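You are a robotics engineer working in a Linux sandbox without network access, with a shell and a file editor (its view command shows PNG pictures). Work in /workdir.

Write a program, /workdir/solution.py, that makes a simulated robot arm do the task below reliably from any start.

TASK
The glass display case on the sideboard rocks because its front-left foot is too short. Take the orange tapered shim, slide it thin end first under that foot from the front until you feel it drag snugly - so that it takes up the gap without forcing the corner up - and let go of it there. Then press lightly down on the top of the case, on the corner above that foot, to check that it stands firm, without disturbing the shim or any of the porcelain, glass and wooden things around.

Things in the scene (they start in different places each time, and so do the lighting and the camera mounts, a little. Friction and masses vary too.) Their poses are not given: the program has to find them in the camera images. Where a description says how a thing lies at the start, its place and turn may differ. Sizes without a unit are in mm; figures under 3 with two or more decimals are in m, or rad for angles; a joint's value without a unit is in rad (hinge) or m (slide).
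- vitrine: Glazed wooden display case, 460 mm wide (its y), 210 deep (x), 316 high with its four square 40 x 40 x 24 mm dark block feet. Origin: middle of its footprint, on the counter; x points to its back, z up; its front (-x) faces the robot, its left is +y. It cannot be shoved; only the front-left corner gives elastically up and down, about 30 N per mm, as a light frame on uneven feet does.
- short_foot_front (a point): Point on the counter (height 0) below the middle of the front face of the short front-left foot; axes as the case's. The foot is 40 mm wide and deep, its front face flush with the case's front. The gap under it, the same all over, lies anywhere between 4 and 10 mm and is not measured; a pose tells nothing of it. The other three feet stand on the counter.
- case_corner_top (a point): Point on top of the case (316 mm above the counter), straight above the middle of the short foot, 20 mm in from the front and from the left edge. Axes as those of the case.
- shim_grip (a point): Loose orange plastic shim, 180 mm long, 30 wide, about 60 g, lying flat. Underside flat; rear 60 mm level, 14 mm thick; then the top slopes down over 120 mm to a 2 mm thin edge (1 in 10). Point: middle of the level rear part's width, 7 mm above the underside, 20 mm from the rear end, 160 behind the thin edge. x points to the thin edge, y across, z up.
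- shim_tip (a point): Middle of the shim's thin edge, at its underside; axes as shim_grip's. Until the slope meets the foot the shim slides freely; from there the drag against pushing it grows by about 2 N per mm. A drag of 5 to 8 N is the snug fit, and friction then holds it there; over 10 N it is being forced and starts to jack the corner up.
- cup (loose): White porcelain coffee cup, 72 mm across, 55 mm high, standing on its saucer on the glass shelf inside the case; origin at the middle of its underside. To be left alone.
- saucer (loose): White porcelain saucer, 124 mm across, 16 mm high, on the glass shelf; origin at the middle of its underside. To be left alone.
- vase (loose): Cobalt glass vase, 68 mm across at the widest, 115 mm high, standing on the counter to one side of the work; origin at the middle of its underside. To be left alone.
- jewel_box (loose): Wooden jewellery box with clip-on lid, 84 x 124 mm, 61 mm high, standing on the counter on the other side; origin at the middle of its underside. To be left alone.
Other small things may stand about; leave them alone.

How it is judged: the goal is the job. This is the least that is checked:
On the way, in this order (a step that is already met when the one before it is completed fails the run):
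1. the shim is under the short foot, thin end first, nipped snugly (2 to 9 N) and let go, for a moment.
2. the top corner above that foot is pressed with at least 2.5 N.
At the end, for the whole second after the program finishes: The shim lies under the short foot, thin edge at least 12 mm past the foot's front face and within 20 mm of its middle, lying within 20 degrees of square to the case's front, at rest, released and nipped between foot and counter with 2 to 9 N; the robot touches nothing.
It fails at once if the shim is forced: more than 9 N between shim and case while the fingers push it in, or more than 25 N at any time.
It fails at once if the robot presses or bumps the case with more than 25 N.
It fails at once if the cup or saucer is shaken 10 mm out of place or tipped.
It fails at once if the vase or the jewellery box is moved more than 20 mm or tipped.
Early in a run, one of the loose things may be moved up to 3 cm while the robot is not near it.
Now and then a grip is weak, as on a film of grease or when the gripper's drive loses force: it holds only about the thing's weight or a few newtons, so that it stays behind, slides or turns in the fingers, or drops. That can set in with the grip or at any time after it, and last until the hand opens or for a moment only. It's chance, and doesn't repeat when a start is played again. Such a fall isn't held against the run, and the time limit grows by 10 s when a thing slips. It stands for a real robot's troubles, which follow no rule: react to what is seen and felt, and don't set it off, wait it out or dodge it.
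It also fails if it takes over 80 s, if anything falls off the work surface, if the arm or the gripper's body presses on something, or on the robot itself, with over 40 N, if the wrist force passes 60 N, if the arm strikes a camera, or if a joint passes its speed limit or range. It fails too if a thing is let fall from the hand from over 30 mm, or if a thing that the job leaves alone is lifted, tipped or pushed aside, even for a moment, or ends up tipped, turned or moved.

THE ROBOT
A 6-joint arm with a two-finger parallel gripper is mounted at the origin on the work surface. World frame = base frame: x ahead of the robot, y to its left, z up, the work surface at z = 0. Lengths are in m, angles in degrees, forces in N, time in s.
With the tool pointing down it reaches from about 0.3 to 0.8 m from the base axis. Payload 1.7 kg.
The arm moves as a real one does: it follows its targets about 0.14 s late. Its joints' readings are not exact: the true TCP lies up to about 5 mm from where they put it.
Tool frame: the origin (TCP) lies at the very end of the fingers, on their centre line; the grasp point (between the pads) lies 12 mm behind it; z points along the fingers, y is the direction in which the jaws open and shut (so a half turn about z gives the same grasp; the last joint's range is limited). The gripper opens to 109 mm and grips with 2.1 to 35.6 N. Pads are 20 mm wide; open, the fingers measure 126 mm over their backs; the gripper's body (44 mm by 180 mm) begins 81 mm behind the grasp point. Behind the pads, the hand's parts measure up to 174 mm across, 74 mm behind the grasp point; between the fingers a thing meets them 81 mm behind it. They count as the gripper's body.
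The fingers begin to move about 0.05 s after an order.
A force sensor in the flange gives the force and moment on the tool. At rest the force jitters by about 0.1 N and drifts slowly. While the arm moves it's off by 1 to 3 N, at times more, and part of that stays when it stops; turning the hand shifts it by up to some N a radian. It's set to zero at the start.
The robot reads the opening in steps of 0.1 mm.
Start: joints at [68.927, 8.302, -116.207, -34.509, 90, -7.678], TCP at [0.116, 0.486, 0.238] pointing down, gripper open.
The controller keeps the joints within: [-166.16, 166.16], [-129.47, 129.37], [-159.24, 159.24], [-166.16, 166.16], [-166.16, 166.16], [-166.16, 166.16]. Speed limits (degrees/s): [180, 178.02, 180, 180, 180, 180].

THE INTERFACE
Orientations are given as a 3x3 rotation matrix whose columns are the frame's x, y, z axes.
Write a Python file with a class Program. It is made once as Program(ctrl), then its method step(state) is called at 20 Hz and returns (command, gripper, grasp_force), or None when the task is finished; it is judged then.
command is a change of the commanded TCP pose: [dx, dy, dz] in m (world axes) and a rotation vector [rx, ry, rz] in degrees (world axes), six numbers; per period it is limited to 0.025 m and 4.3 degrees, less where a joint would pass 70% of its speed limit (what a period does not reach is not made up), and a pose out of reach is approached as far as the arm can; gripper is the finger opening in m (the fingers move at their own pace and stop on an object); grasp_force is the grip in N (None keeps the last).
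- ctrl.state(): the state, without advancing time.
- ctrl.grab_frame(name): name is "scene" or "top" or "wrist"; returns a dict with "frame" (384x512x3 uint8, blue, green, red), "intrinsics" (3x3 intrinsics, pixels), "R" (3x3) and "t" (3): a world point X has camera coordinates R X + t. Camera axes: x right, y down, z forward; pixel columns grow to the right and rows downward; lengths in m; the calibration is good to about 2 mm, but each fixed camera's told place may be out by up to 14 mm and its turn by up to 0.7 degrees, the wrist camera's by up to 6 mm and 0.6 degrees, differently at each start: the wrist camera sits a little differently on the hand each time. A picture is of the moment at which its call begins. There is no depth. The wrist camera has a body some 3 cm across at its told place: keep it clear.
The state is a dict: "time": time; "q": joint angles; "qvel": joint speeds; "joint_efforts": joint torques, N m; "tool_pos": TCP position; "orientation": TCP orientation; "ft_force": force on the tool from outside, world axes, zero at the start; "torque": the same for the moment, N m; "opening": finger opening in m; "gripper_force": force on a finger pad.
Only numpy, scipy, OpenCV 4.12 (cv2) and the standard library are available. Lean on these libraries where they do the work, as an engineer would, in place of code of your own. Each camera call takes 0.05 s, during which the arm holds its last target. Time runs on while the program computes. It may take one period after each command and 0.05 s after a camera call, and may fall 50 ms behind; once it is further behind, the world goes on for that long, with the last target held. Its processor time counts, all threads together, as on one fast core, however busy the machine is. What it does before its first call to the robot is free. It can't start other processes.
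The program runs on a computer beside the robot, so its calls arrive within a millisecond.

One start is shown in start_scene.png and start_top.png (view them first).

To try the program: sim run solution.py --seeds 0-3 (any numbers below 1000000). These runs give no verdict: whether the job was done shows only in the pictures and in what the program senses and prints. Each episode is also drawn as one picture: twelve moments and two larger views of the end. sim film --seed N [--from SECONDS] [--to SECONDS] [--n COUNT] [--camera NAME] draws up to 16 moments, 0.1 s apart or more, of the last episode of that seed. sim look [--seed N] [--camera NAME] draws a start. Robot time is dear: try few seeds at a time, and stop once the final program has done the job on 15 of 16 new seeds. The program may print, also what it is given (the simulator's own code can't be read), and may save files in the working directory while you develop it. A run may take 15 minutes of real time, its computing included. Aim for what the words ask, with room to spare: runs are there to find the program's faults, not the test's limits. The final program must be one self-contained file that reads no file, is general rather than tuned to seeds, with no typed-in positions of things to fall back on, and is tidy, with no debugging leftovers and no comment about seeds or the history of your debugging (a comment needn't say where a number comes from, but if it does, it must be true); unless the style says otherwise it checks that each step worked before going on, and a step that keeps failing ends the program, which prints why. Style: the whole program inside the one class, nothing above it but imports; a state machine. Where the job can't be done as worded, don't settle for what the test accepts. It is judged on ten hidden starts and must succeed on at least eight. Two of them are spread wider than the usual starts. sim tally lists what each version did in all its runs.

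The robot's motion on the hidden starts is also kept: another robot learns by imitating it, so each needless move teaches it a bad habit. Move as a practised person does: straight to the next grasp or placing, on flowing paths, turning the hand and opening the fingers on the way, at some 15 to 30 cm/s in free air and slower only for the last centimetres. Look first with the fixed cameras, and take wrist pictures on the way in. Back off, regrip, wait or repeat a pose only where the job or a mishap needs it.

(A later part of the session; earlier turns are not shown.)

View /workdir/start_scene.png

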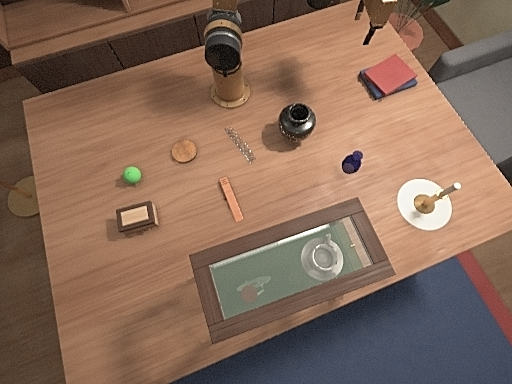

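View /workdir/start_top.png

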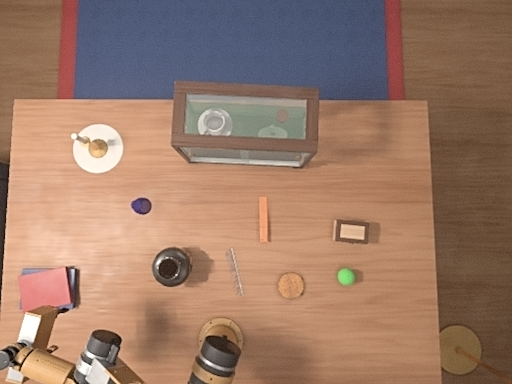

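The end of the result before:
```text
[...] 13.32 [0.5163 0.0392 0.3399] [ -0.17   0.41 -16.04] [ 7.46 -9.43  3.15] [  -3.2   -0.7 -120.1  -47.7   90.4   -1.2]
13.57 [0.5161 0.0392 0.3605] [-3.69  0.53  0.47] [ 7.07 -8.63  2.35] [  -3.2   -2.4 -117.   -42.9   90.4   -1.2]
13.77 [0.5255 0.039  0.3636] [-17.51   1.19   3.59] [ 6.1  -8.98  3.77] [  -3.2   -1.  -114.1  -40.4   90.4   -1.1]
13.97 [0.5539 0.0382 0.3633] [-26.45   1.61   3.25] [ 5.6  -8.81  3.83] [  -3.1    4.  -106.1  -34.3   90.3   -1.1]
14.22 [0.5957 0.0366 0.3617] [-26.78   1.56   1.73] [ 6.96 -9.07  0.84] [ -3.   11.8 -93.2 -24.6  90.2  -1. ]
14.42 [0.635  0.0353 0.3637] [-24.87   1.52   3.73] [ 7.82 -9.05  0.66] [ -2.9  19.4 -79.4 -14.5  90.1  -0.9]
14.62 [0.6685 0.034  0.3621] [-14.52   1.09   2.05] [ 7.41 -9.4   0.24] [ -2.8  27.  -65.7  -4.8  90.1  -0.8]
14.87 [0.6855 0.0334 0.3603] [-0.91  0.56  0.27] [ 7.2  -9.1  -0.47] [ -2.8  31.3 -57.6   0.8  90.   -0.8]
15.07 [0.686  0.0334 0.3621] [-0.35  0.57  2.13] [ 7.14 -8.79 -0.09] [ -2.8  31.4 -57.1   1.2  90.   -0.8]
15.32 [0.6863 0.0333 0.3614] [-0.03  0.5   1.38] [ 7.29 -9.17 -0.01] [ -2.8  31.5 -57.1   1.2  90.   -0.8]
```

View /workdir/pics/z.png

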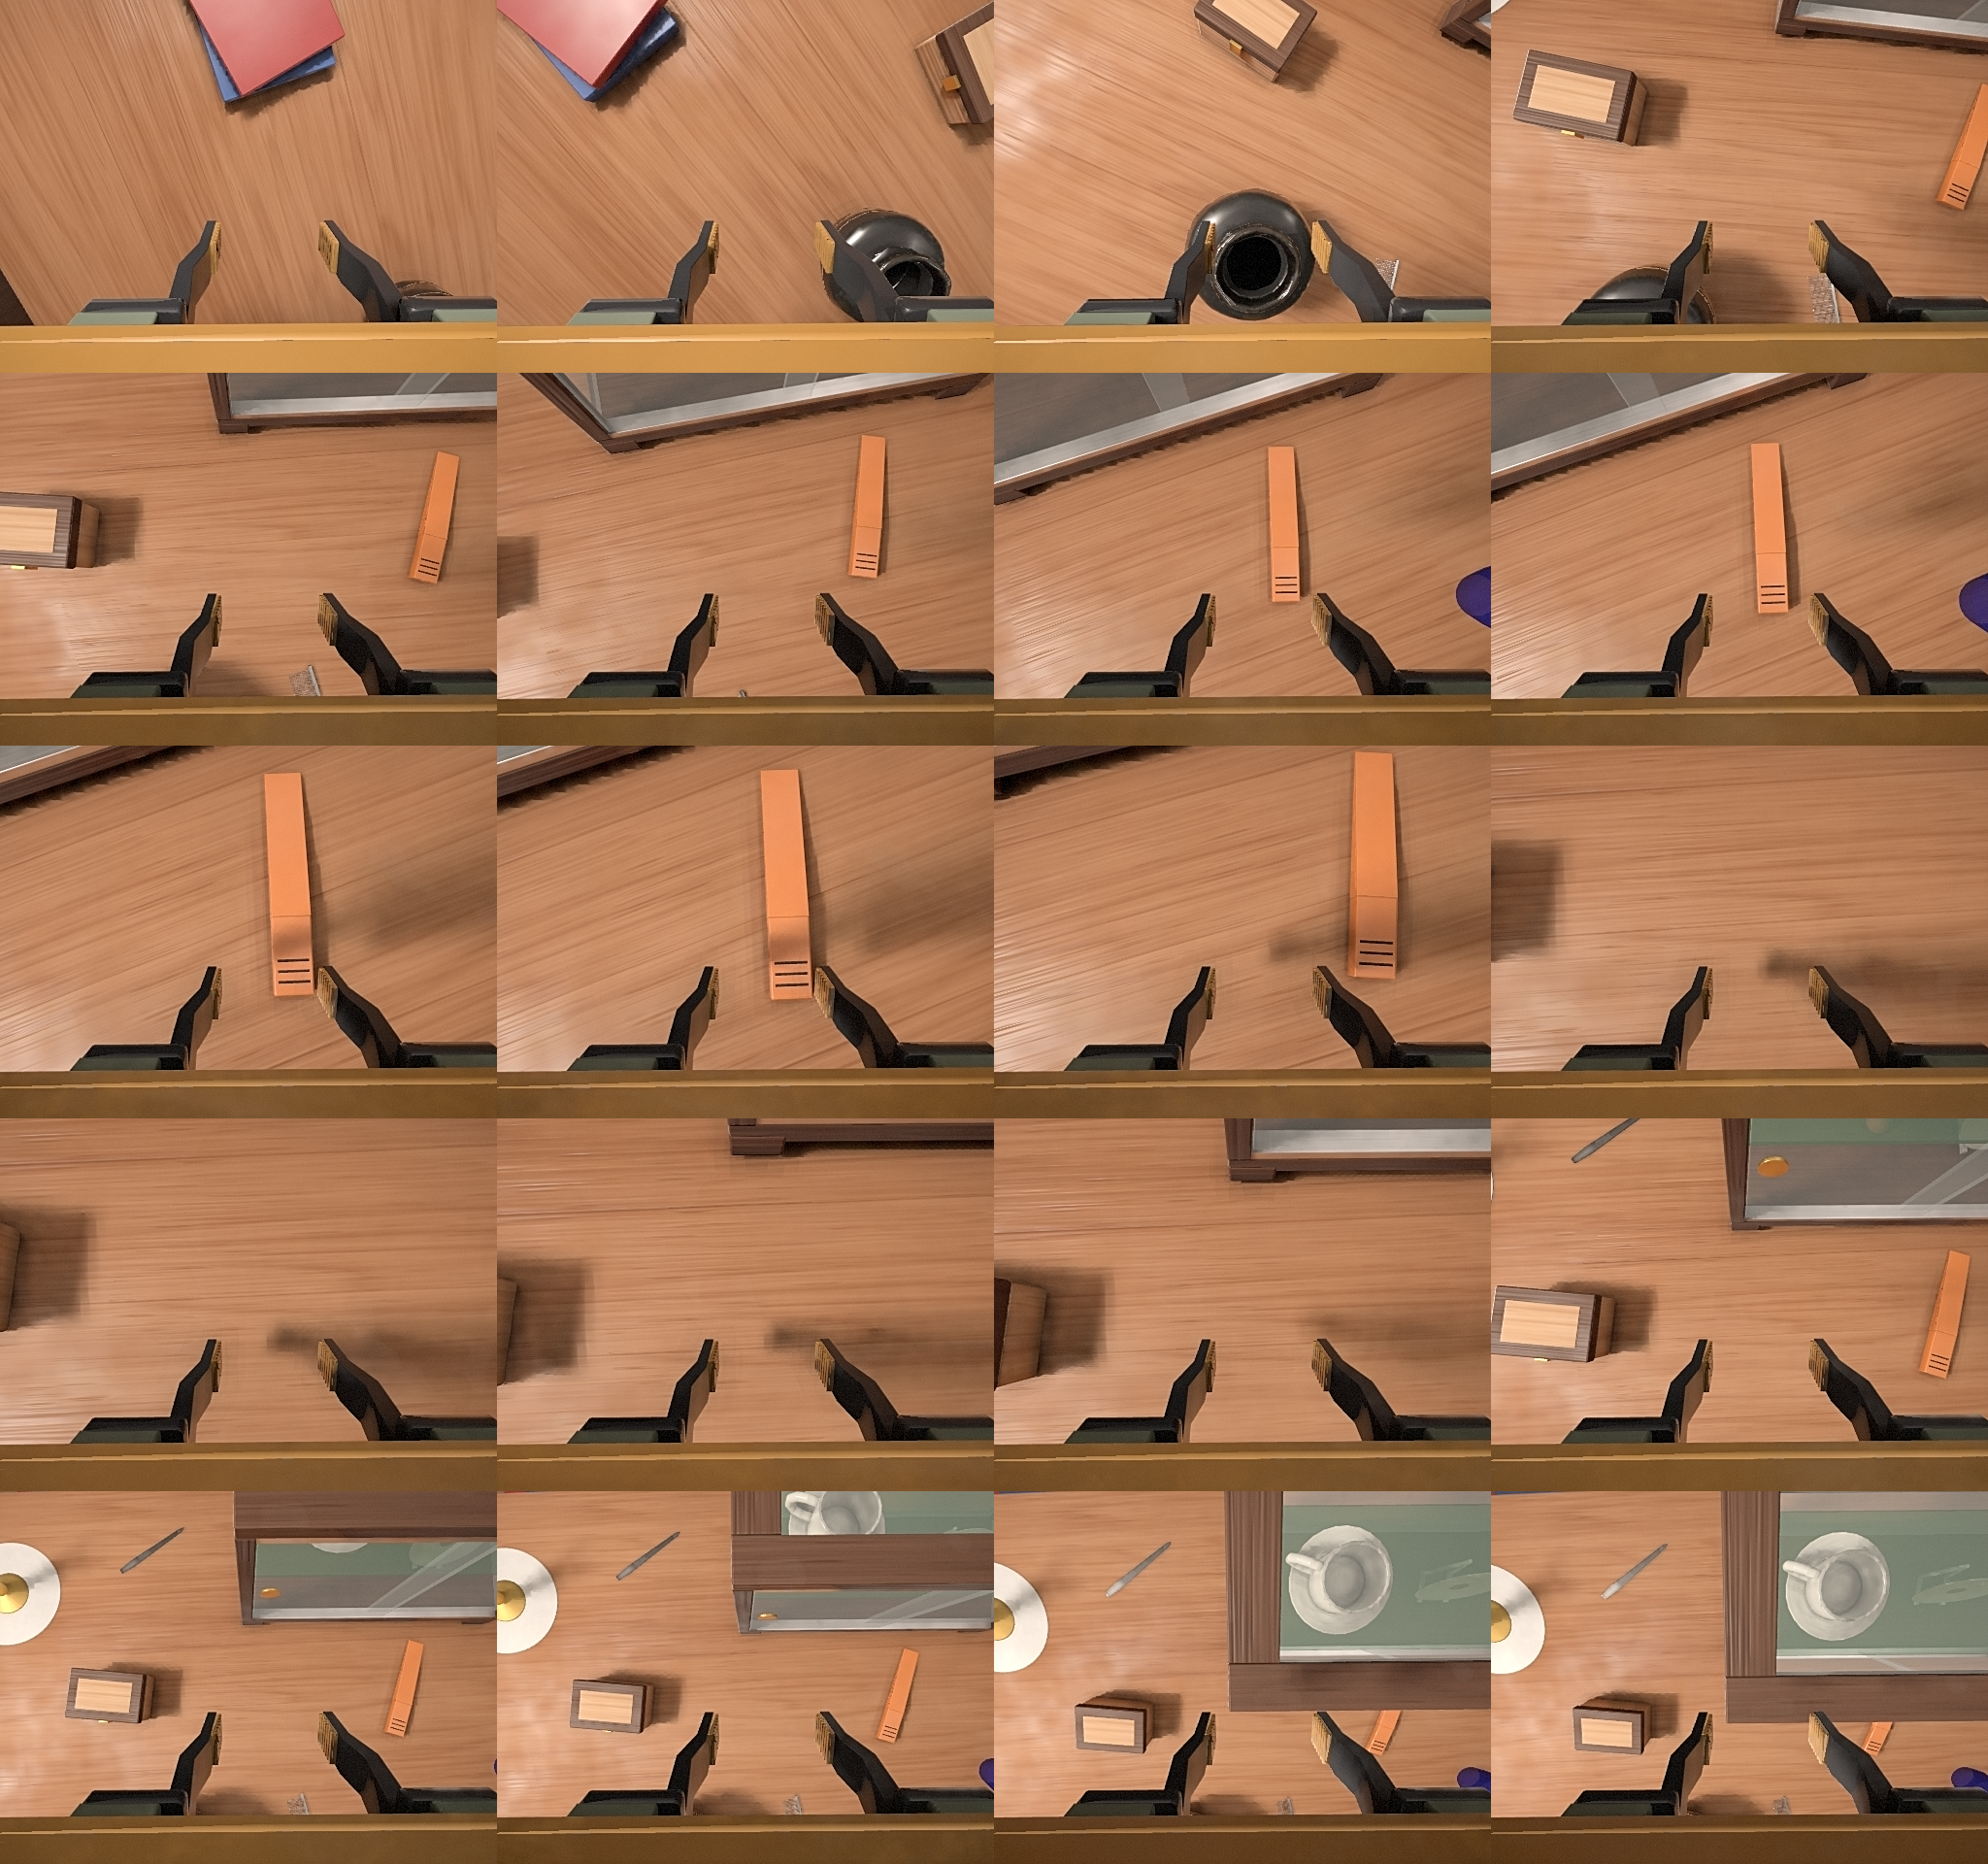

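```bash
cd /workdir; cat > kin.py <<'E'
import pickle,glob,cv2,numpy as np
log,fr=pickle.load(open(sorted(glob.glob('data/ex_*.pkl'))[0],'rb'))
A=[];b=[]
for s in log:
    q=np.radians(s['q']);er=np.array([np.cos(q[0]),np.sin(q[0]),0]);et=np.array([-er[1],er[0],0]);ez=np.array([0,0,1.])
    d=lambda a:er*np.sin(a)+ez*np.cos(a)
    a1=q[1];a2=a1-q[2];a3=a2+q[3]
    A.append(np.c_[ez,er,et,d(a1),d(a2),d(a2+np.pi/2),d(a3),np.array(s['orientation'])[:,2]]);b.append(s['tool_pos'])
A=np.vstack(A);b=np.hstack(b);x=np.linalg.lstsq(A,b,rcond=None)[0];print(x.round(4),np.abs(A@x-b).max())
np.set_printoptions(precision=4,suppress=True,linewidth=200)
for f in fr[2:]:
    st=f['st'];R=np.array(f['R']);c=-R.T@f['t'];O=np.array(st['orientation'])
    print(O.T@(c-st['tool_pos']),(R@O).ravel())
for s in log[168:232]: print('%.2f'%s['time'],np.round(s['tool_pos']*1000,2),np.round(s['ft_force'],2),np.round(s['torque'],3),np.round(s['joint_efforts'],2))
# pot height by triangulation of its mouth
E
python3 kin.py; sim film --seed 0 --from 7 --to 8 --n 2 --camera top
```

```text
[ 0.2706 -0.      0.0668  0.3608  0.2908 -0.      0.2038  0.2244] 5.551115123125783e-16
[ 0.0724 -0.0108 -0.1629] [-0.001   1.     -0.0008 -0.9665 -0.0011 -0.2565 -0.2565  0.0005  0.9665]
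[ 0.0724 -0.0108 -0.1629] [-0.001   1.     -0.0008 -0.9665 -0.0011 -0.2565 -0.2565  0.0005  0.9665]
[ 0.0724 -0.0108 -0.1629] [-0.001   1.     -0.0008 -0.9665 -0.0011 -0.2565 -0.2565  0.0005  0.9665]
[ 0.0724 -0.0108 -0.1629] [-0.001   1.     -0.0008 -0.9665 -0.0011 -0.2565 -0.2565  0.0005  0.9665]
[ 0.0724 -0.0108 -0.1629] [-0.001   1.     -0.0008 -0.9665 -0.0011 -0.2565 -0.2565  0.0005  0.9665]
[ 0.0724 -0.0108 -0.1629] [-0.001   1.     -0.0008 -0.9665 -0.0011 -0.2565 -0.2565  0.0005  0.9665]
[ 0.0724 -0.0108 -0.1629] [-0.001   1.     -0.0008 -0.9665 -0.0011 -0.2565 -0.2565  0.0005  0.9665]
[ 0.0724 -0.0108 -0.1629] [-0.001   1.     -0.0008 -0.9665 -0.0011 -0.2565 -0.2565  0.0005  0.9665]
[ 0.0724 -0.0108 -0.1629] [-0.001   1.     -0.0008 -0.9665 -0.0011 -0.2565 -0.2565  0.0005  0.9665]
[ 0.0724 -0.0108 -0.1629] [-0.001   1.     -0.0008 -0.9665 -0.0011 -0.2565 -0.2565  0.0005  0.9665]
[ 0.0724 -0.0108 -0.1629] [-0.001   1.     -0.0008 -0.9665 -0.0011 -0.2565 -0.2565  0.0005  0.9665]
[ 0.0724 -0.0108 -0.1629] [-0.001   1.     -0.0008 -0.9665 -0.0011 -0.2565 -0.2565  0.0005  0.9665]
[ 0.0724 -0.0108 -0.1629] [-0.001   1.     -0.0008 -0.9665 -0.0012 -0.2565 -0.2565  0.0005  0.9665]
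[ 0.0724 -0.0108 -0.1629] [-0.001   1.     -0.0008 -0.9665 -0.0011 -0.2565 -0.2565  0.0005  0.9665]
[ 0.0724 -0.0108 -0.1629] [-0.001   1.     -0.0008 -0.9665 -0.0011 -0.2565 -0.2565  0.0005  0.9665]
[ 0.0724 -0.0108 -0.1629] [-0.001   1.     -0.0008 -0.9665 -0.0012 -0.2565 -0.2565  0.0005  0.9665]
[ 0.0724 -0.0108 -0.1629] [-0.001   1.     -0.0008 -0.9665 -0.0011 -0.2565 -0.2565  0.0005  0.9665]
[ 0.0724 -0.0108 -0.1629] [-0.001   1.     -0.0008 -0.9665 -0.0011 -0.2565 -0.2565  0.0005  0.9665]
[ 0.0724 -0.0108 -0.1629] [-0.001   1.     -0.0008 -0.9665 -0.0011 -0.2565 -0.2565  0.0005  0.9665]
[ 0.0724 -0.0108 -0.1629] [-0.001   1.     -0.0008 -0.9665 -0.0011 -0.2565 -0.2565  0.0005  0.9665]
9.57 [506.78  39.55  40.73] [ 7.07 -8.96  3.06] [-0.248 -0.063 -0.184] [  5.14 -34.74   4.9   -1.    -0.46   0.58]
9.62 [506.93  39.53  40.73] [ 7.17 -9.01  3.03] [-0.251 -0.07  -0.182] [  5.14 -34.74   4.94  -1.03  -0.48   0.6 ]
9.67 [507.1   39.52  40.74] [ 6.75 -9.28  3.09] [-0.248 -0.067 -0.189] [  5.15 -34.72   4.92  -0.98  -0.47   0.61]
9.72 [507.31  39.52  40.76] [ 6.76 -9.21  2.81] [-0.25  -0.059 -0.182] [  5.16 -34.7    4.93  -0.99  -0.49   0.57]
9.77 [507.53  39.52  40.77] [ 6.73 -9.06  3.06] [-0.262 -0.065 -0.187] [  5.13 -34.69   4.95  -0.98  -0.49   0.59]
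9.82 [507.77  39.5   40.78] [ 7.12 -9.11  2.86] [-0.25  -0.076 -0.182] [  5.14 -34.7    4.98  -0.98  -0.49   0.6 ]
9.87 [508.03  39.5   40.78] [ 6.89 -9.17  2.86] [-0.253 -0.062 -0.191] [  5.15 -34.72   4.98  -0.98  -0.47   0.61]
9.92 [508.31  39.49  40.79] [ 6.93 -9.04  3.1 ] [-0.255 -0.073 -0.177] [  5.13 -34.73   4.97  -0.98  -0.49   0.59]
9.97 [508.61  39.48  40.8 ] [ 6.51 -9.28  2.86] [-0.254 -0.061 -0.2  ] [  5.14 -34.73   5.02  -1.01  -0.47   0.6 ]
10.02 [508.92  39.47  40.8 ] [ 6.51 -9.15  2.97] [-0.264 -0.06  -0.193] [  5.12 -34.75   5.01  -0.99  -0.51   0.59]
10.07 [509.26  39.45  40.81] [ 6.87 -9.07  3.02] [-0.26  -0.067 -0.187] [  5.15 -34.73   5.03  -1.    -0.49   0.6 ]
10.12 [509.6   39.44  40.81] [ 7.29 -9.01  3.02] [-0.239 -0.072 -0.186] [  5.16 -34.77   5.04  -0.98  -0.52   0.62]
10.17 [509.93  39.43  40.8 ] [ 6.81 -8.63  3.11] [-0.26  -0.082 -0.185] [  5.14 -34.76   5.06  -1.    -0.49   0.59]
10.22 [510.3   39.42  40.81] [ 6.75 -8.98  2.98] [-0.252 -0.065 -0.183] [  5.13 -34.77   5.07  -1.    -0.54   0.59]
10.27 [510.66  39.42  40.81] [ 6.83 -9.02  2.78] [-0.258 -0.063 -0.173] [  5.15 -34.79   5.09  -0.98  -0.54   0.58]
10.32 [511.03  39.4   40.81] [ 6.98 -9.36  2.99] [-0.249 -0.07  -0.18 ] [  5.13 -34.81   5.12  -0.99  -0.51   0.6 ]
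10.37 [511.4   39.39  40.81] [ 6.87 -9.25  3.03] [-0.251 -0.07  -0.188] [  5.14 -34.8    5.12  -0.97  -0.51   0.61]
10.42 [511.78  39.38  40.81] [ 6.89 -8.89  3.27] [-0.245 -0.074 -0.186] [  5.14 -34.83   5.14  -1.01  -0.53   0.62]
10.47 [512.15  39.37  40.81] [ 7.33 -8.57  3.02] [-0.255 -0.081 -0.179] [  5.14 -34.83   5.15  -1.02  -0.56   0.58]
10.52 [512.51  39.36  40.8 ] [ 6.97 -8.77  2.88] [-0.246 -0.058 -0.176] [  5.15 -34.84   5.16  -0.99  -0.56   0.61]
10.57 [512.88  39.28  40.81] [ 6.87 -9.05  2.96] [-0.253 -0.056 -0.172] [  5.14 -34.87   5.16  -1.    -0.43   0.59]
10.62 [513.24  39.26  40.81] [ 7.05 -8.96  3.09] [-0.242 -0.07  -0.173] [  5.14 -34.83   5.19  -1.01  -0.45   0.59]
10.67 [513.59  39.25  40.81] [ 7.35 -9.02  3.3 ] [-0.254 -0.059 -0.183] [  5.13 -34.87   5.2   -0.99  -0.43   0.59]
10.72 [513.93  39.24  40.81] [ 7.06 -8.99  3.48] [-0.232 -0.072 -0.18 ] [  5.16 -34.87   5.2   -0.98  -0.44   0.61]
10.77 [514.26  39.23  40.81] [ 6.72 -8.87  3.3 ] [-0.237 -0.073 -0.185] [  5.14 -34.88   5.23  -0.98  -0.38   0.59]
10.82 [514.58  39.23  40.81] [ 6.81 -9.07  3.09] [-0.241 -0.065 -0.179] [  5.16 -34.88   5.23  -1.01  -0.39   0.57]
10.87 [514.88  39.22  40.82] [ 6.78 -8.9   3.18] [-0.247 -0.068 -0.179] [  5.14 -34.9    5.26  -1.    -0.39   0.57]
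10.92 [515.16  39.21  40.81] [ 7.15 -8.85  3.06] [-0.234 -0.075 -0.178] [  5.12 -34.91   5.25  -1.03  -0.35   0.6 ]
10.97 [515.42  39.21  40.81] [ 6.98 -8.65  2.95] [-0.242 -0.064 -0.184] [  5.12 -34.9    5.26  -0.99  -0.36   0.61]
11.02 [515.66  39.19  40.82] [ 7.1  -8.89  2.85] [-0.233 -0.081 -0.183] [  5.14 -34.92   5.24  -1.    -0.35   0.59]
11.07 [515.88  39.17  40.81] [ 7.09 -8.7   2.74] [-0.247 -0.075 -0.173] [  5.13 -34.94   5.25  -1.04  -0.31   0.57]
11.12 [516.08  39.18  40.81] [ 6.64 -9.07  2.69] [-0.255 -0.061 -0.177] [  5.15 -34.92   5.24  -0.99  -0.32   0.63]
11.17 [516.23  39.17  40.8 ] [ 6.53 -8.83  2.71] [-0.255 -0.051 -0.18 ] [  5.14 -34.92   5.26  -1.01  -0.29   0.6 ]
11.22 [516.37  39.17  40.81] [ 6.56 -8.69  2.26] [-0.249 -0.069 -0.177] [  5.15 -34.92   5.28  -1.01  -0.29   0.61]
11.27 [516.49  39.16  40.82] [ 6.7  -8.88  2.74] [-0.263 -0.063 -0.19 ] [  5.13 -34.92   5.24  -0.99  -0.27   0.6 ]
11.32 [516.56  39.16  40.81] [ 6.54 -9.08  2.56] [-0.259 -0.055 -0.185] [  5.13 -34.92   5.25  -1.01  -0.29   0.64]
11.37 [516.6   39.15  40.82] [ 6.51 -8.92  2.71] [-0.263 -0.053 -0.188] [  5.15 -34.94   5.26  -1.03  -0.25   0.6 ]
11.42 [516.61  39.16  40.8 ] [ 6.6  -9.16  2.66] [-0.261 -0.049 -0.189] [  5.12 -34.99   5.29  -1.05  -0.26   0.63]
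11.47 [516.62  39.16  40.8 ] [ 6.53 -8.87  2.56] [-0.25  -0.05  -0.187] [  5.13 -34.97   5.32  -1.01  -0.23   0.59]
11.52 [516.62  39.16  40.8 ] [ 6.66 -8.87  2.72] [-0.255 -0.056 -0.185] [  5.15 -34.97   5.3   -1.02  -0.24   0.61]
11.57 [516.63  39.16  40.8 ] [ 6.71 -8.82  2.69] [-0.25  -0.047 -0.166] [  5.18 -34.96   5.33  -1.01  -0.19   0.59]
11.62 [516.63  39.15  40.8 ] [ 6.57 -8.88  2.52] [-0.253 -0.048 -0.181] [  5.14 -34.95   5.31  -1.    -0.23   0.6 ]
11.67 [516.62  39.16  40.8 ] [ 6.56 -9.05  2.7 ] [-0.248 -0.057 -0.175] [  5.15 -34.96   5.33  -1.02  -0.22   0.61]
11.72 [516.63  39.16  40.8 ] [ 6.57 -8.85  2.58] [-0.244 -0.064 -0.183] [  5.14 -34.97   5.3   -1.    -0.2    0.59]
11.82 [516.63  39.16  40.8 ] [ 6.81 -8.99  2.43] [-0.245 -0.047 -0.183] [  5.13 -34.97   5.34  -1.03  -0.16   0.59]
11.87 [516.62  39.15  40.79] [ 6.54 -9.02  2.77] [-0.252 -0.06  -0.177] [  5.14 -36.27   5.21  -0.96  -0.13   0.59]
11.92 [516.65  39.16  40.89] [ 7.05 -8.94  2.79] [-0.243 -0.062 -0.181] [  5.15 -40.98   4.21  -0.74  -0.13   0.58]
11.97 [516.75  39.15  41.36] [ 6.84 -8.88  1.85] [-0.239 -0.047 -0.178] [  5.14 -48.36   1.44  -0.83  -0.12   0.61]
12.02 [517.35  39.12  43.25] [ 7.   -9.64  1.27] [-0.265 -0.043 -0.19 ] [  5.15 -54.47  -3.11  -0.79  -0.12   0.59]
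12.07 [517.91  39.08  46.91] [ 7.76 -9.09  1.68] [-0.263 -0.082 -0.19 ] [  5.16 -56.35  -3.55  -0.65  -0.1    0.59]
12.12 [517.98  39.09  52.18] [ 7.74 -9.18  2.2 ] [-0.237 -0.07  -0.195] [  5.13 -55.98  -2.49  -0.54  -0.09   0.6 ]
12.17 [517.98  39.08  59.1 ] [ 7.19 -9.15  0.87] [-0.248 -0.043 -0.19 ] [  5.14 -55.41  -1.8   -0.42  -0.14   0.59]
12.22 [518.06  39.08  67.61] [ 7.3  -9.54  2.66] [-0.242 -0.052 -0.179] [  5.14 -54.56  -1.24  -0.3   -0.11   0.58]
12.27 [518.2   39.07  77.56] [ 6.79 -8.19  1.58] [-0.246 -0.044 -0.181] [  5.15 -53.31  -0.6   -0.18  -0.13   0.59]
12.37 [519.37  39.01 101.12] [ 7.39 -8.15  2.47] [-0.245 -0.102 -0.172] [  5.15 -11.76   0.48  -0.63  -0.12   0.6 ]
12.42 [519.91  38.98 110.92] [ 6.21 -7.57  3.08] [-0.253 -0.099 -0.195] [  5.14 -42.69   0.51   0.78  -0.1    0.62]
12.47 [519.12  39.01 119.01] [ 6.68 -7.46  2.2 ] [-0.257 -0.048 -0.191] [  5.16 -60.47   1.96   0.1   -0.08   0.6 ]
12.52 [518.11  39.07 129.06] [ 7.13 -7.35  1.23] [-0.259 -0.06  -0.189] [  5.16 -59.2    6.26  -0.06  -0.12   0.6 ]
12.57 [516.74  39.15 141.45] [ 7.07 -6.54  1.73] [-0.246 -0.044 -0.19 ] [  5.13 -49.84  12.63   0.02  -0.1    0.62]
12.62 [516.03  39.2  155.94] [ 6.33 -8.2   3.02] [-0.249 -0.037 -0.19 ] [  5.15 -40.62  14.     0.02  -0.1    0.6 ]
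12.67 [516.19  39.19 171.99] [ 5.99 -9.51  1.77] [-0.244 -0.054 -0.179] [  5.12 -33.54  13.97   0.09  -0.1    0.6 ]
12.72 [516.55  39.16 188.58] [ 6.45 -9.89  2.02] [-0.248 -0.078 -0.18 ] [  5.15 -28.53  14.34   0.09  -0.13   0.58]
12.77 [516.79  39.15 205.1 ] [ 6.45 -8.91  2.78] [-0.241 -0.085 -0.173] [  5.15 -24.81  15.06   0.07  -0.12   0.62]
12.82 [516.89  39.15 221.37] [ 6.53 -9.56  2.16] [-0.256 -0.088 -0.192] [  5.15 -21.95  15.78  -0.05  -0.09   0.59]
picture: /workdir/pics/part_0_0.png
```

```bash
cd /workdir; cat > pot.py <<'E'
import pickle,glob,cv2,numpy as np
log,fr=pickle.load(open(sorted(glob.glob('data/ex_*.pkl'))[0],'rb'))
def tri(obs):
    A=np.zeros((3,3));b=np.zeros(3)
    for f,uv in obs:
        R=np.array(f['R']);c=-R.T@f['t'];d=R.T@np.linalg.solve(f['intrinsics'],[*uv,1]);d/=np.linalg.norm(d)
        M=np.eye(3)-np.outer(d,d);A+=M;b+=M@c
    return np.linalg.solve(A,b)
k=2048/1988
X=tri([(fr[4],((1254-994)*k,267*k)),(fr[3],((917-497)*k,278*k))]);print(X)
ims=[]
for f in (fr[3],fr[4],fr[1],fr[0]):
    im=cv2.resize(f['frame'],None,fx=2,fy=2)
    for z,r in((0.055,0.066),(X[2],0.033)):
        a=np.linspace(0,6.28,40);P=np.c_[X[0]+r*np.cos(a),X[1]+r*np.sin(a),0*a+z]
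        u=(P@np.array(f['R']).T+f['t'])@np.array(f['intrinsics']).T
        for p in u[:,:2]/u[:,2:]: cv2.circle(im,(int(p[0]*2),int(p[1]*2)),1,(0,255,0),-1)
    ims.append(im)
cv2.imwrite('pics/z.png',np.vstack([np.hstack(ims[:2]),np.hstack(ims[2:])]))
E
python3 pot.py; for s in 10 11 12 13 14 15 16 17 18 19 20 21 22 23 24 25 26 27 28 29; do sim look --seed $s --camera top; done | awk '{print $2}' > looks.txt; python3 -c "
import cv2,numpy as np
I=[cv2.imread(l.strip())[50:350,60:460] for l in open('looks.txt')]
cv2.imwrite('pics/m.png',np.vstack([np.hstack(I[i:i+5]) for i in range(0,20,5)]))"
```

View /workdir/pics/z.png

View /workdir/pics/m.png

```text
[0.29402524 0.18220184 0.14940025]
```

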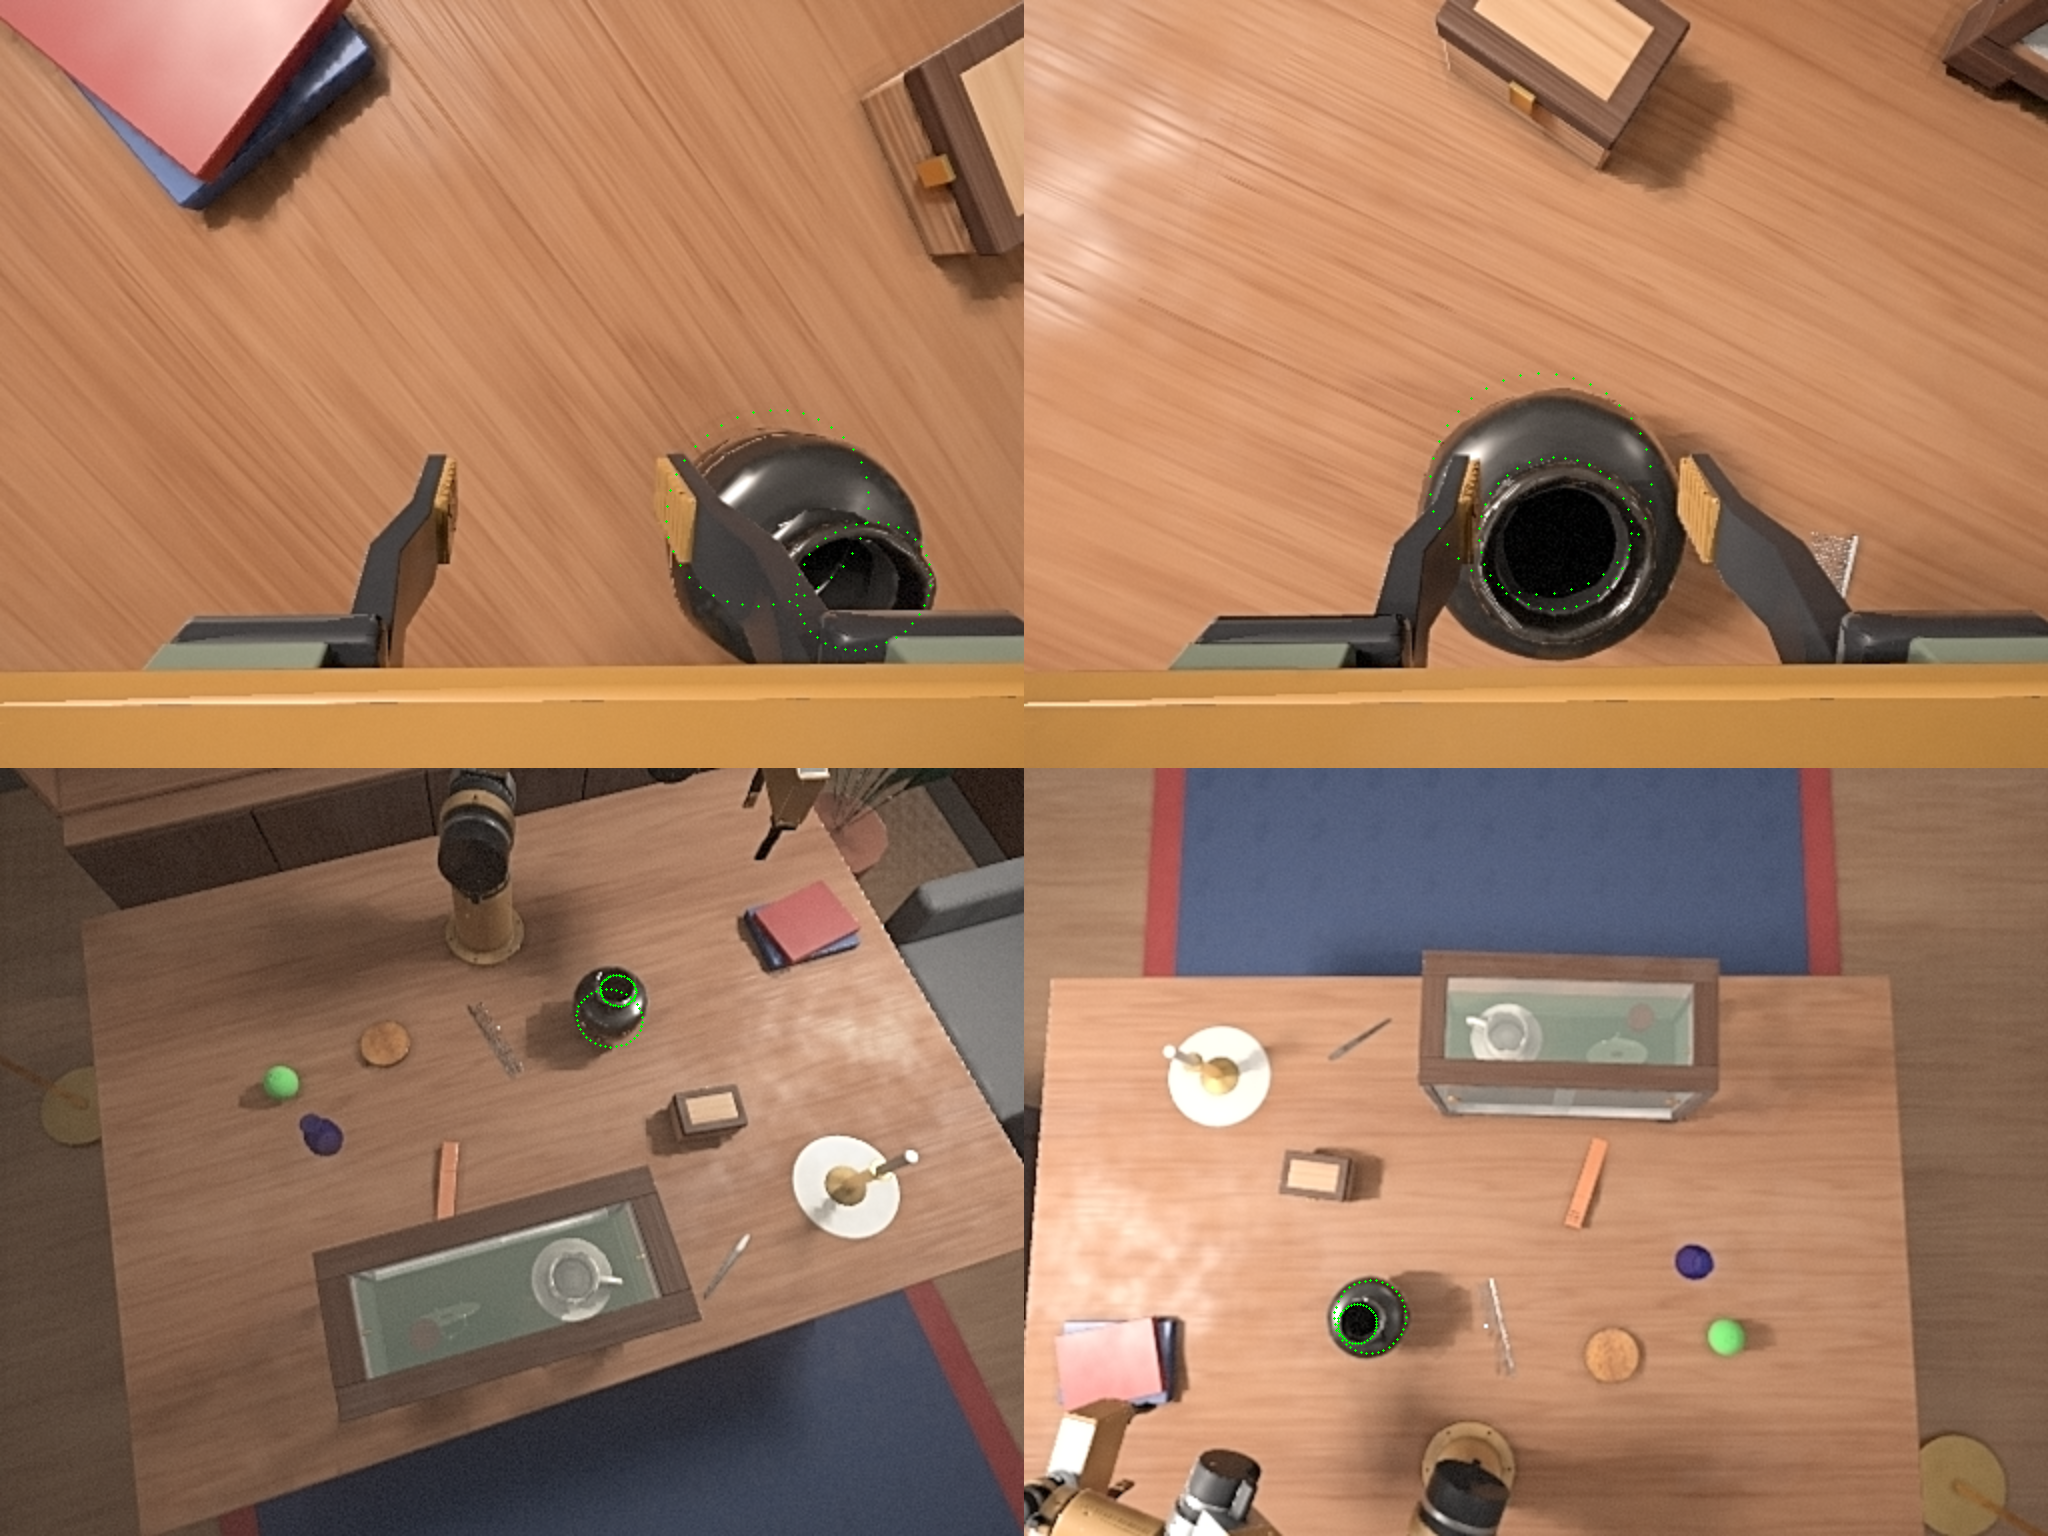

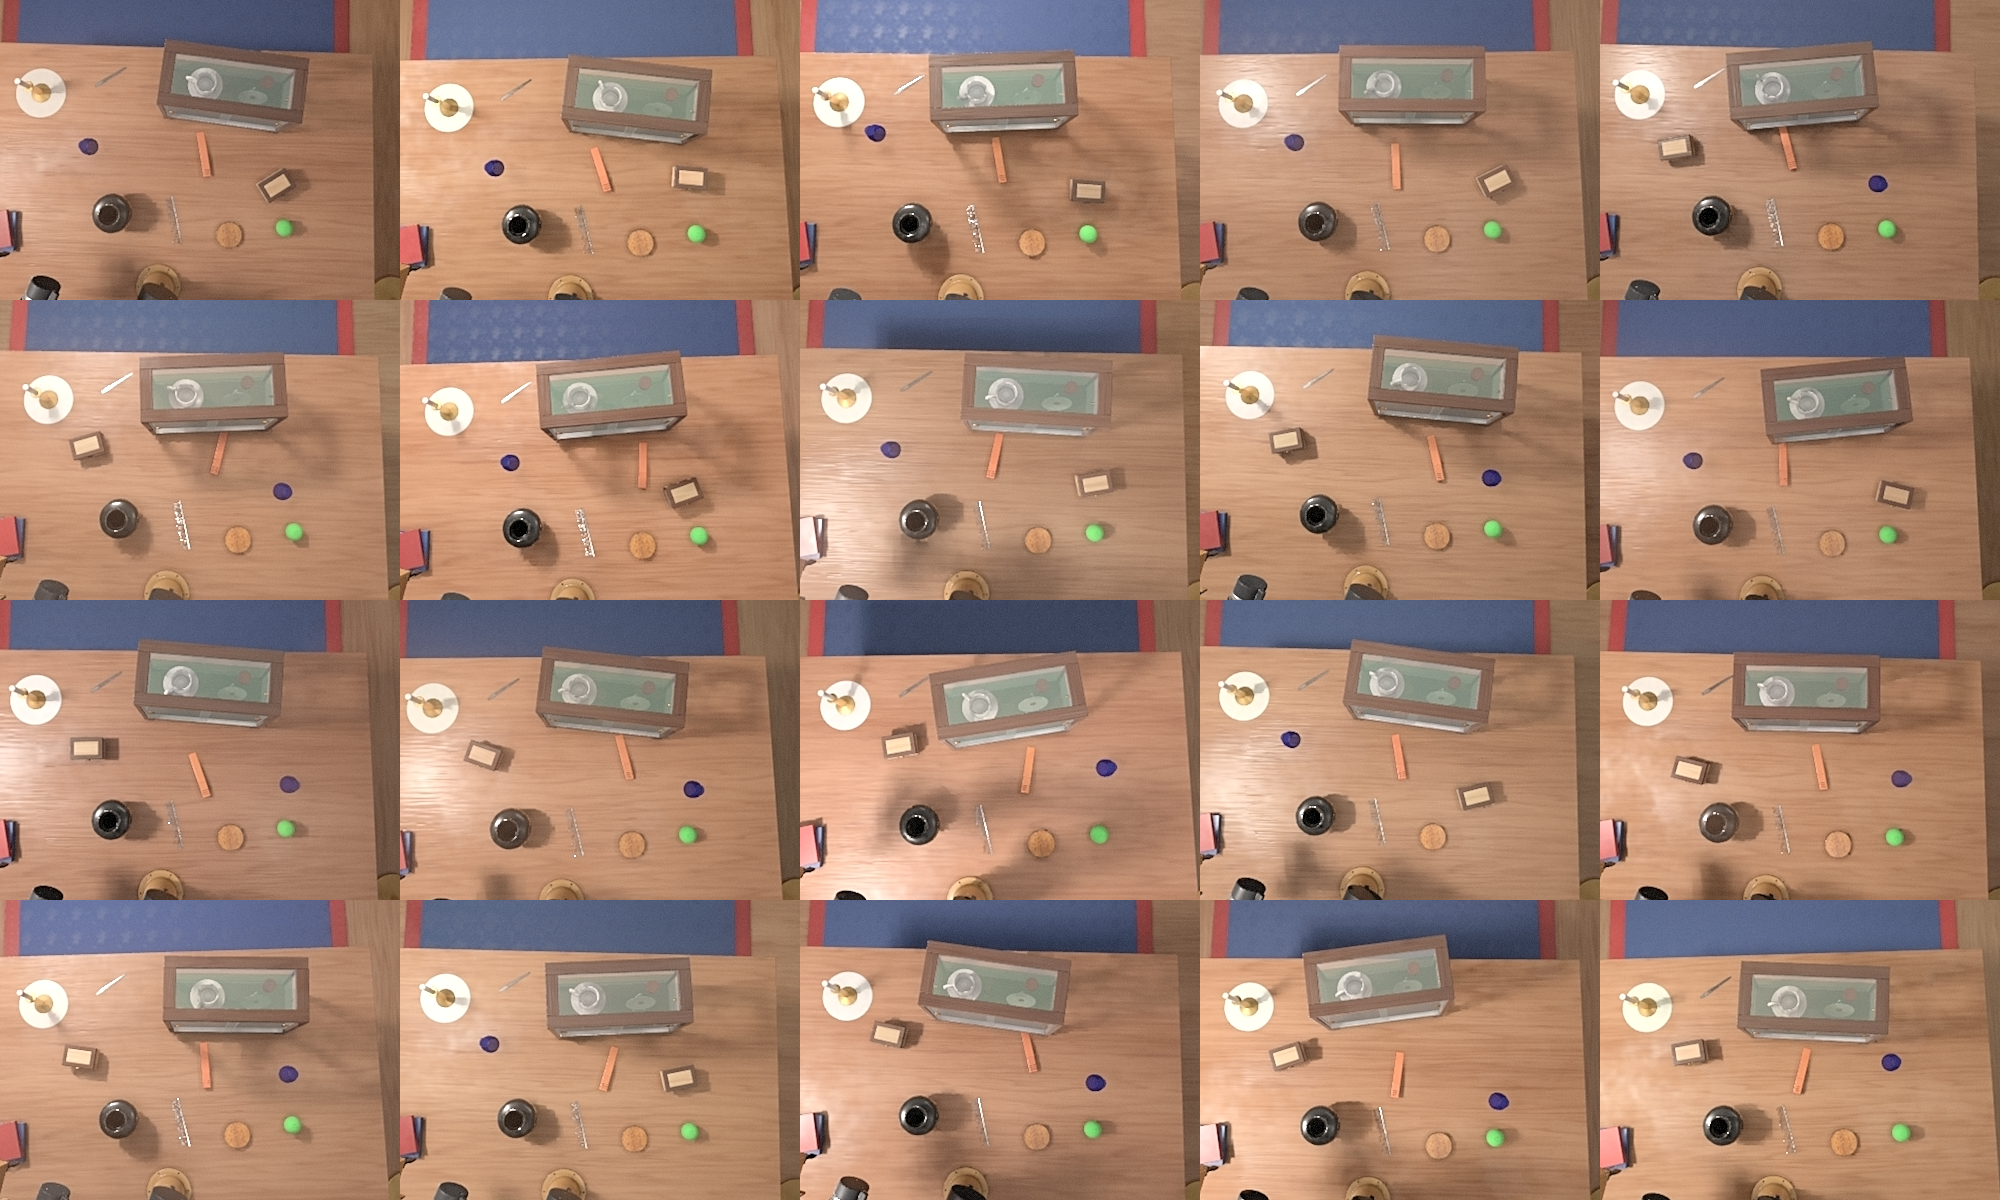

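```bash
cd /workdir; cat > z.py <<'E'
import pickle,glob,cv2,numpy as np
log,fr=pickle.load(open(sorted(glob.glob('data/ex_*.pkl'))[0],'rb'))
W=[f['frame'] for f in fr[2:]]
up=lambda a,k:cv2.resize(a,None,fx=k,fy=k,interpolation=cv2.INTER_CUBIC)
gam=lambda a:(255*(a/255.)**.6).astype(np.uint8)
r1=np.hstack([up(gam(W[4][0:100,200:360]),6),up(gam(W[15][30:130,220:380]),6)])
r2=np.hstack([up(gam(W[14][0:100,210:370]),6),up(gam(W[5][0:100,40:200]),6)])
a=W[10][:290,300:460].astype(np.float32);l=np.log(a+8)
fs=[(a[...,2]-a[...,1])*2.2,(l[...,2]-l[...,1])*350,(l[...,2]-l[...,0])*200]
r3=np.hstack([up(W[10][:290,300:460],3)]+[up(cv2.cvtColor(np.clip(f,0,255).astype(np.uint8),8),3) for f in fs])
cv2.imwrite('pics/z.png',np.vstack([r1,r2,r3]))
print(W[10][100,350:430:3]);print(W[10][190,350:430:3])
from scipy.optimize import least_squares
def tri(obs):
    A=np.zeros((3,3));b=np.zeros(3)
    for f,uv in obs:
        R=np.array(f['R']);c=-R.T@f['t'];d=R.T@np.linalg.solve(f['intrinsics'],[*uv,1]);d/=np.linalg.norm(d)
        M=np.eye(3)-np.outer(d,d);A+=M;b+=M@c
    return np.linalg.solve(A,b)
print('rim',tri([(fr[4],((1562-1024)/2,556/2)),(fr[3],(853/2,590/2))]),tri([(fr[4],((1562-1024)/2,556/2)),(fr[1],(619/2,(988-768)/2))]))
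print('belly',tri([(fr[4],((1552-1024)/2,527/2)),(fr[3],(796/2,555/2))]))
E
python3 z.py
```

View /workdir/pics/z.png

```text
[[ 85 123 181]
 [ 84 121 178]
 [ 78 114 171]
 [ 78 114 171]
 [ 80 115 172]
 [ 73 107 163]
 [ 61 105 176]
 [ 74 130 221]
 [ 89 146 240]
 [ 86 142 237]
 [ 86 143 237]
 [ 81 138 233]
 [ 79 136 231]
 [ 80 137 232]
 [ 83 140 235]
 [ 82 139 233]
 [ 82 139 233]
 [ 82 139 233]
 [ 83 140 234]
 [ 83 140 233]
 [ 85 141 233]
 [ 99 142 212]
 [ 36  63 105]
 [ 51  79 123]
 [ 86 121 171]
 [ 88 124 177]
 [ 89 126 180]]
[[ 65  96 141]
 [ 64  93 137]
 [ 61  89 132]
 [ 59  86 128]
 [ 43  68 107]
 [ 29  56 103]
 [ 41  77 142]
 [ 35  75 146]
 [ 67 106 177]
 [ 70 107 175]
 [ 69 105 173]
 [ 68 104 171]
 [ 65 100 166]
 [ 64 100 166]
 [ 66 101 168]
 [ 66 102 169]
 [ 63 100 167]
 [ 64 101 168]
 [ 63 100 167]
 [ 65 102 169]
 [ 62  99 166]
 [ 66  99 159]
 [ 37  62 104]
 [ 44  67 105]
 [ 53  79 117]
 [ 52  77 116]
 [ 48  73 111]]
rim [0.28785166 0.17649277 0.1437886 ] [0.29253671 0.17990108 0.16109835]
belly [0.28442465 0.17492201 0.09530623]
```

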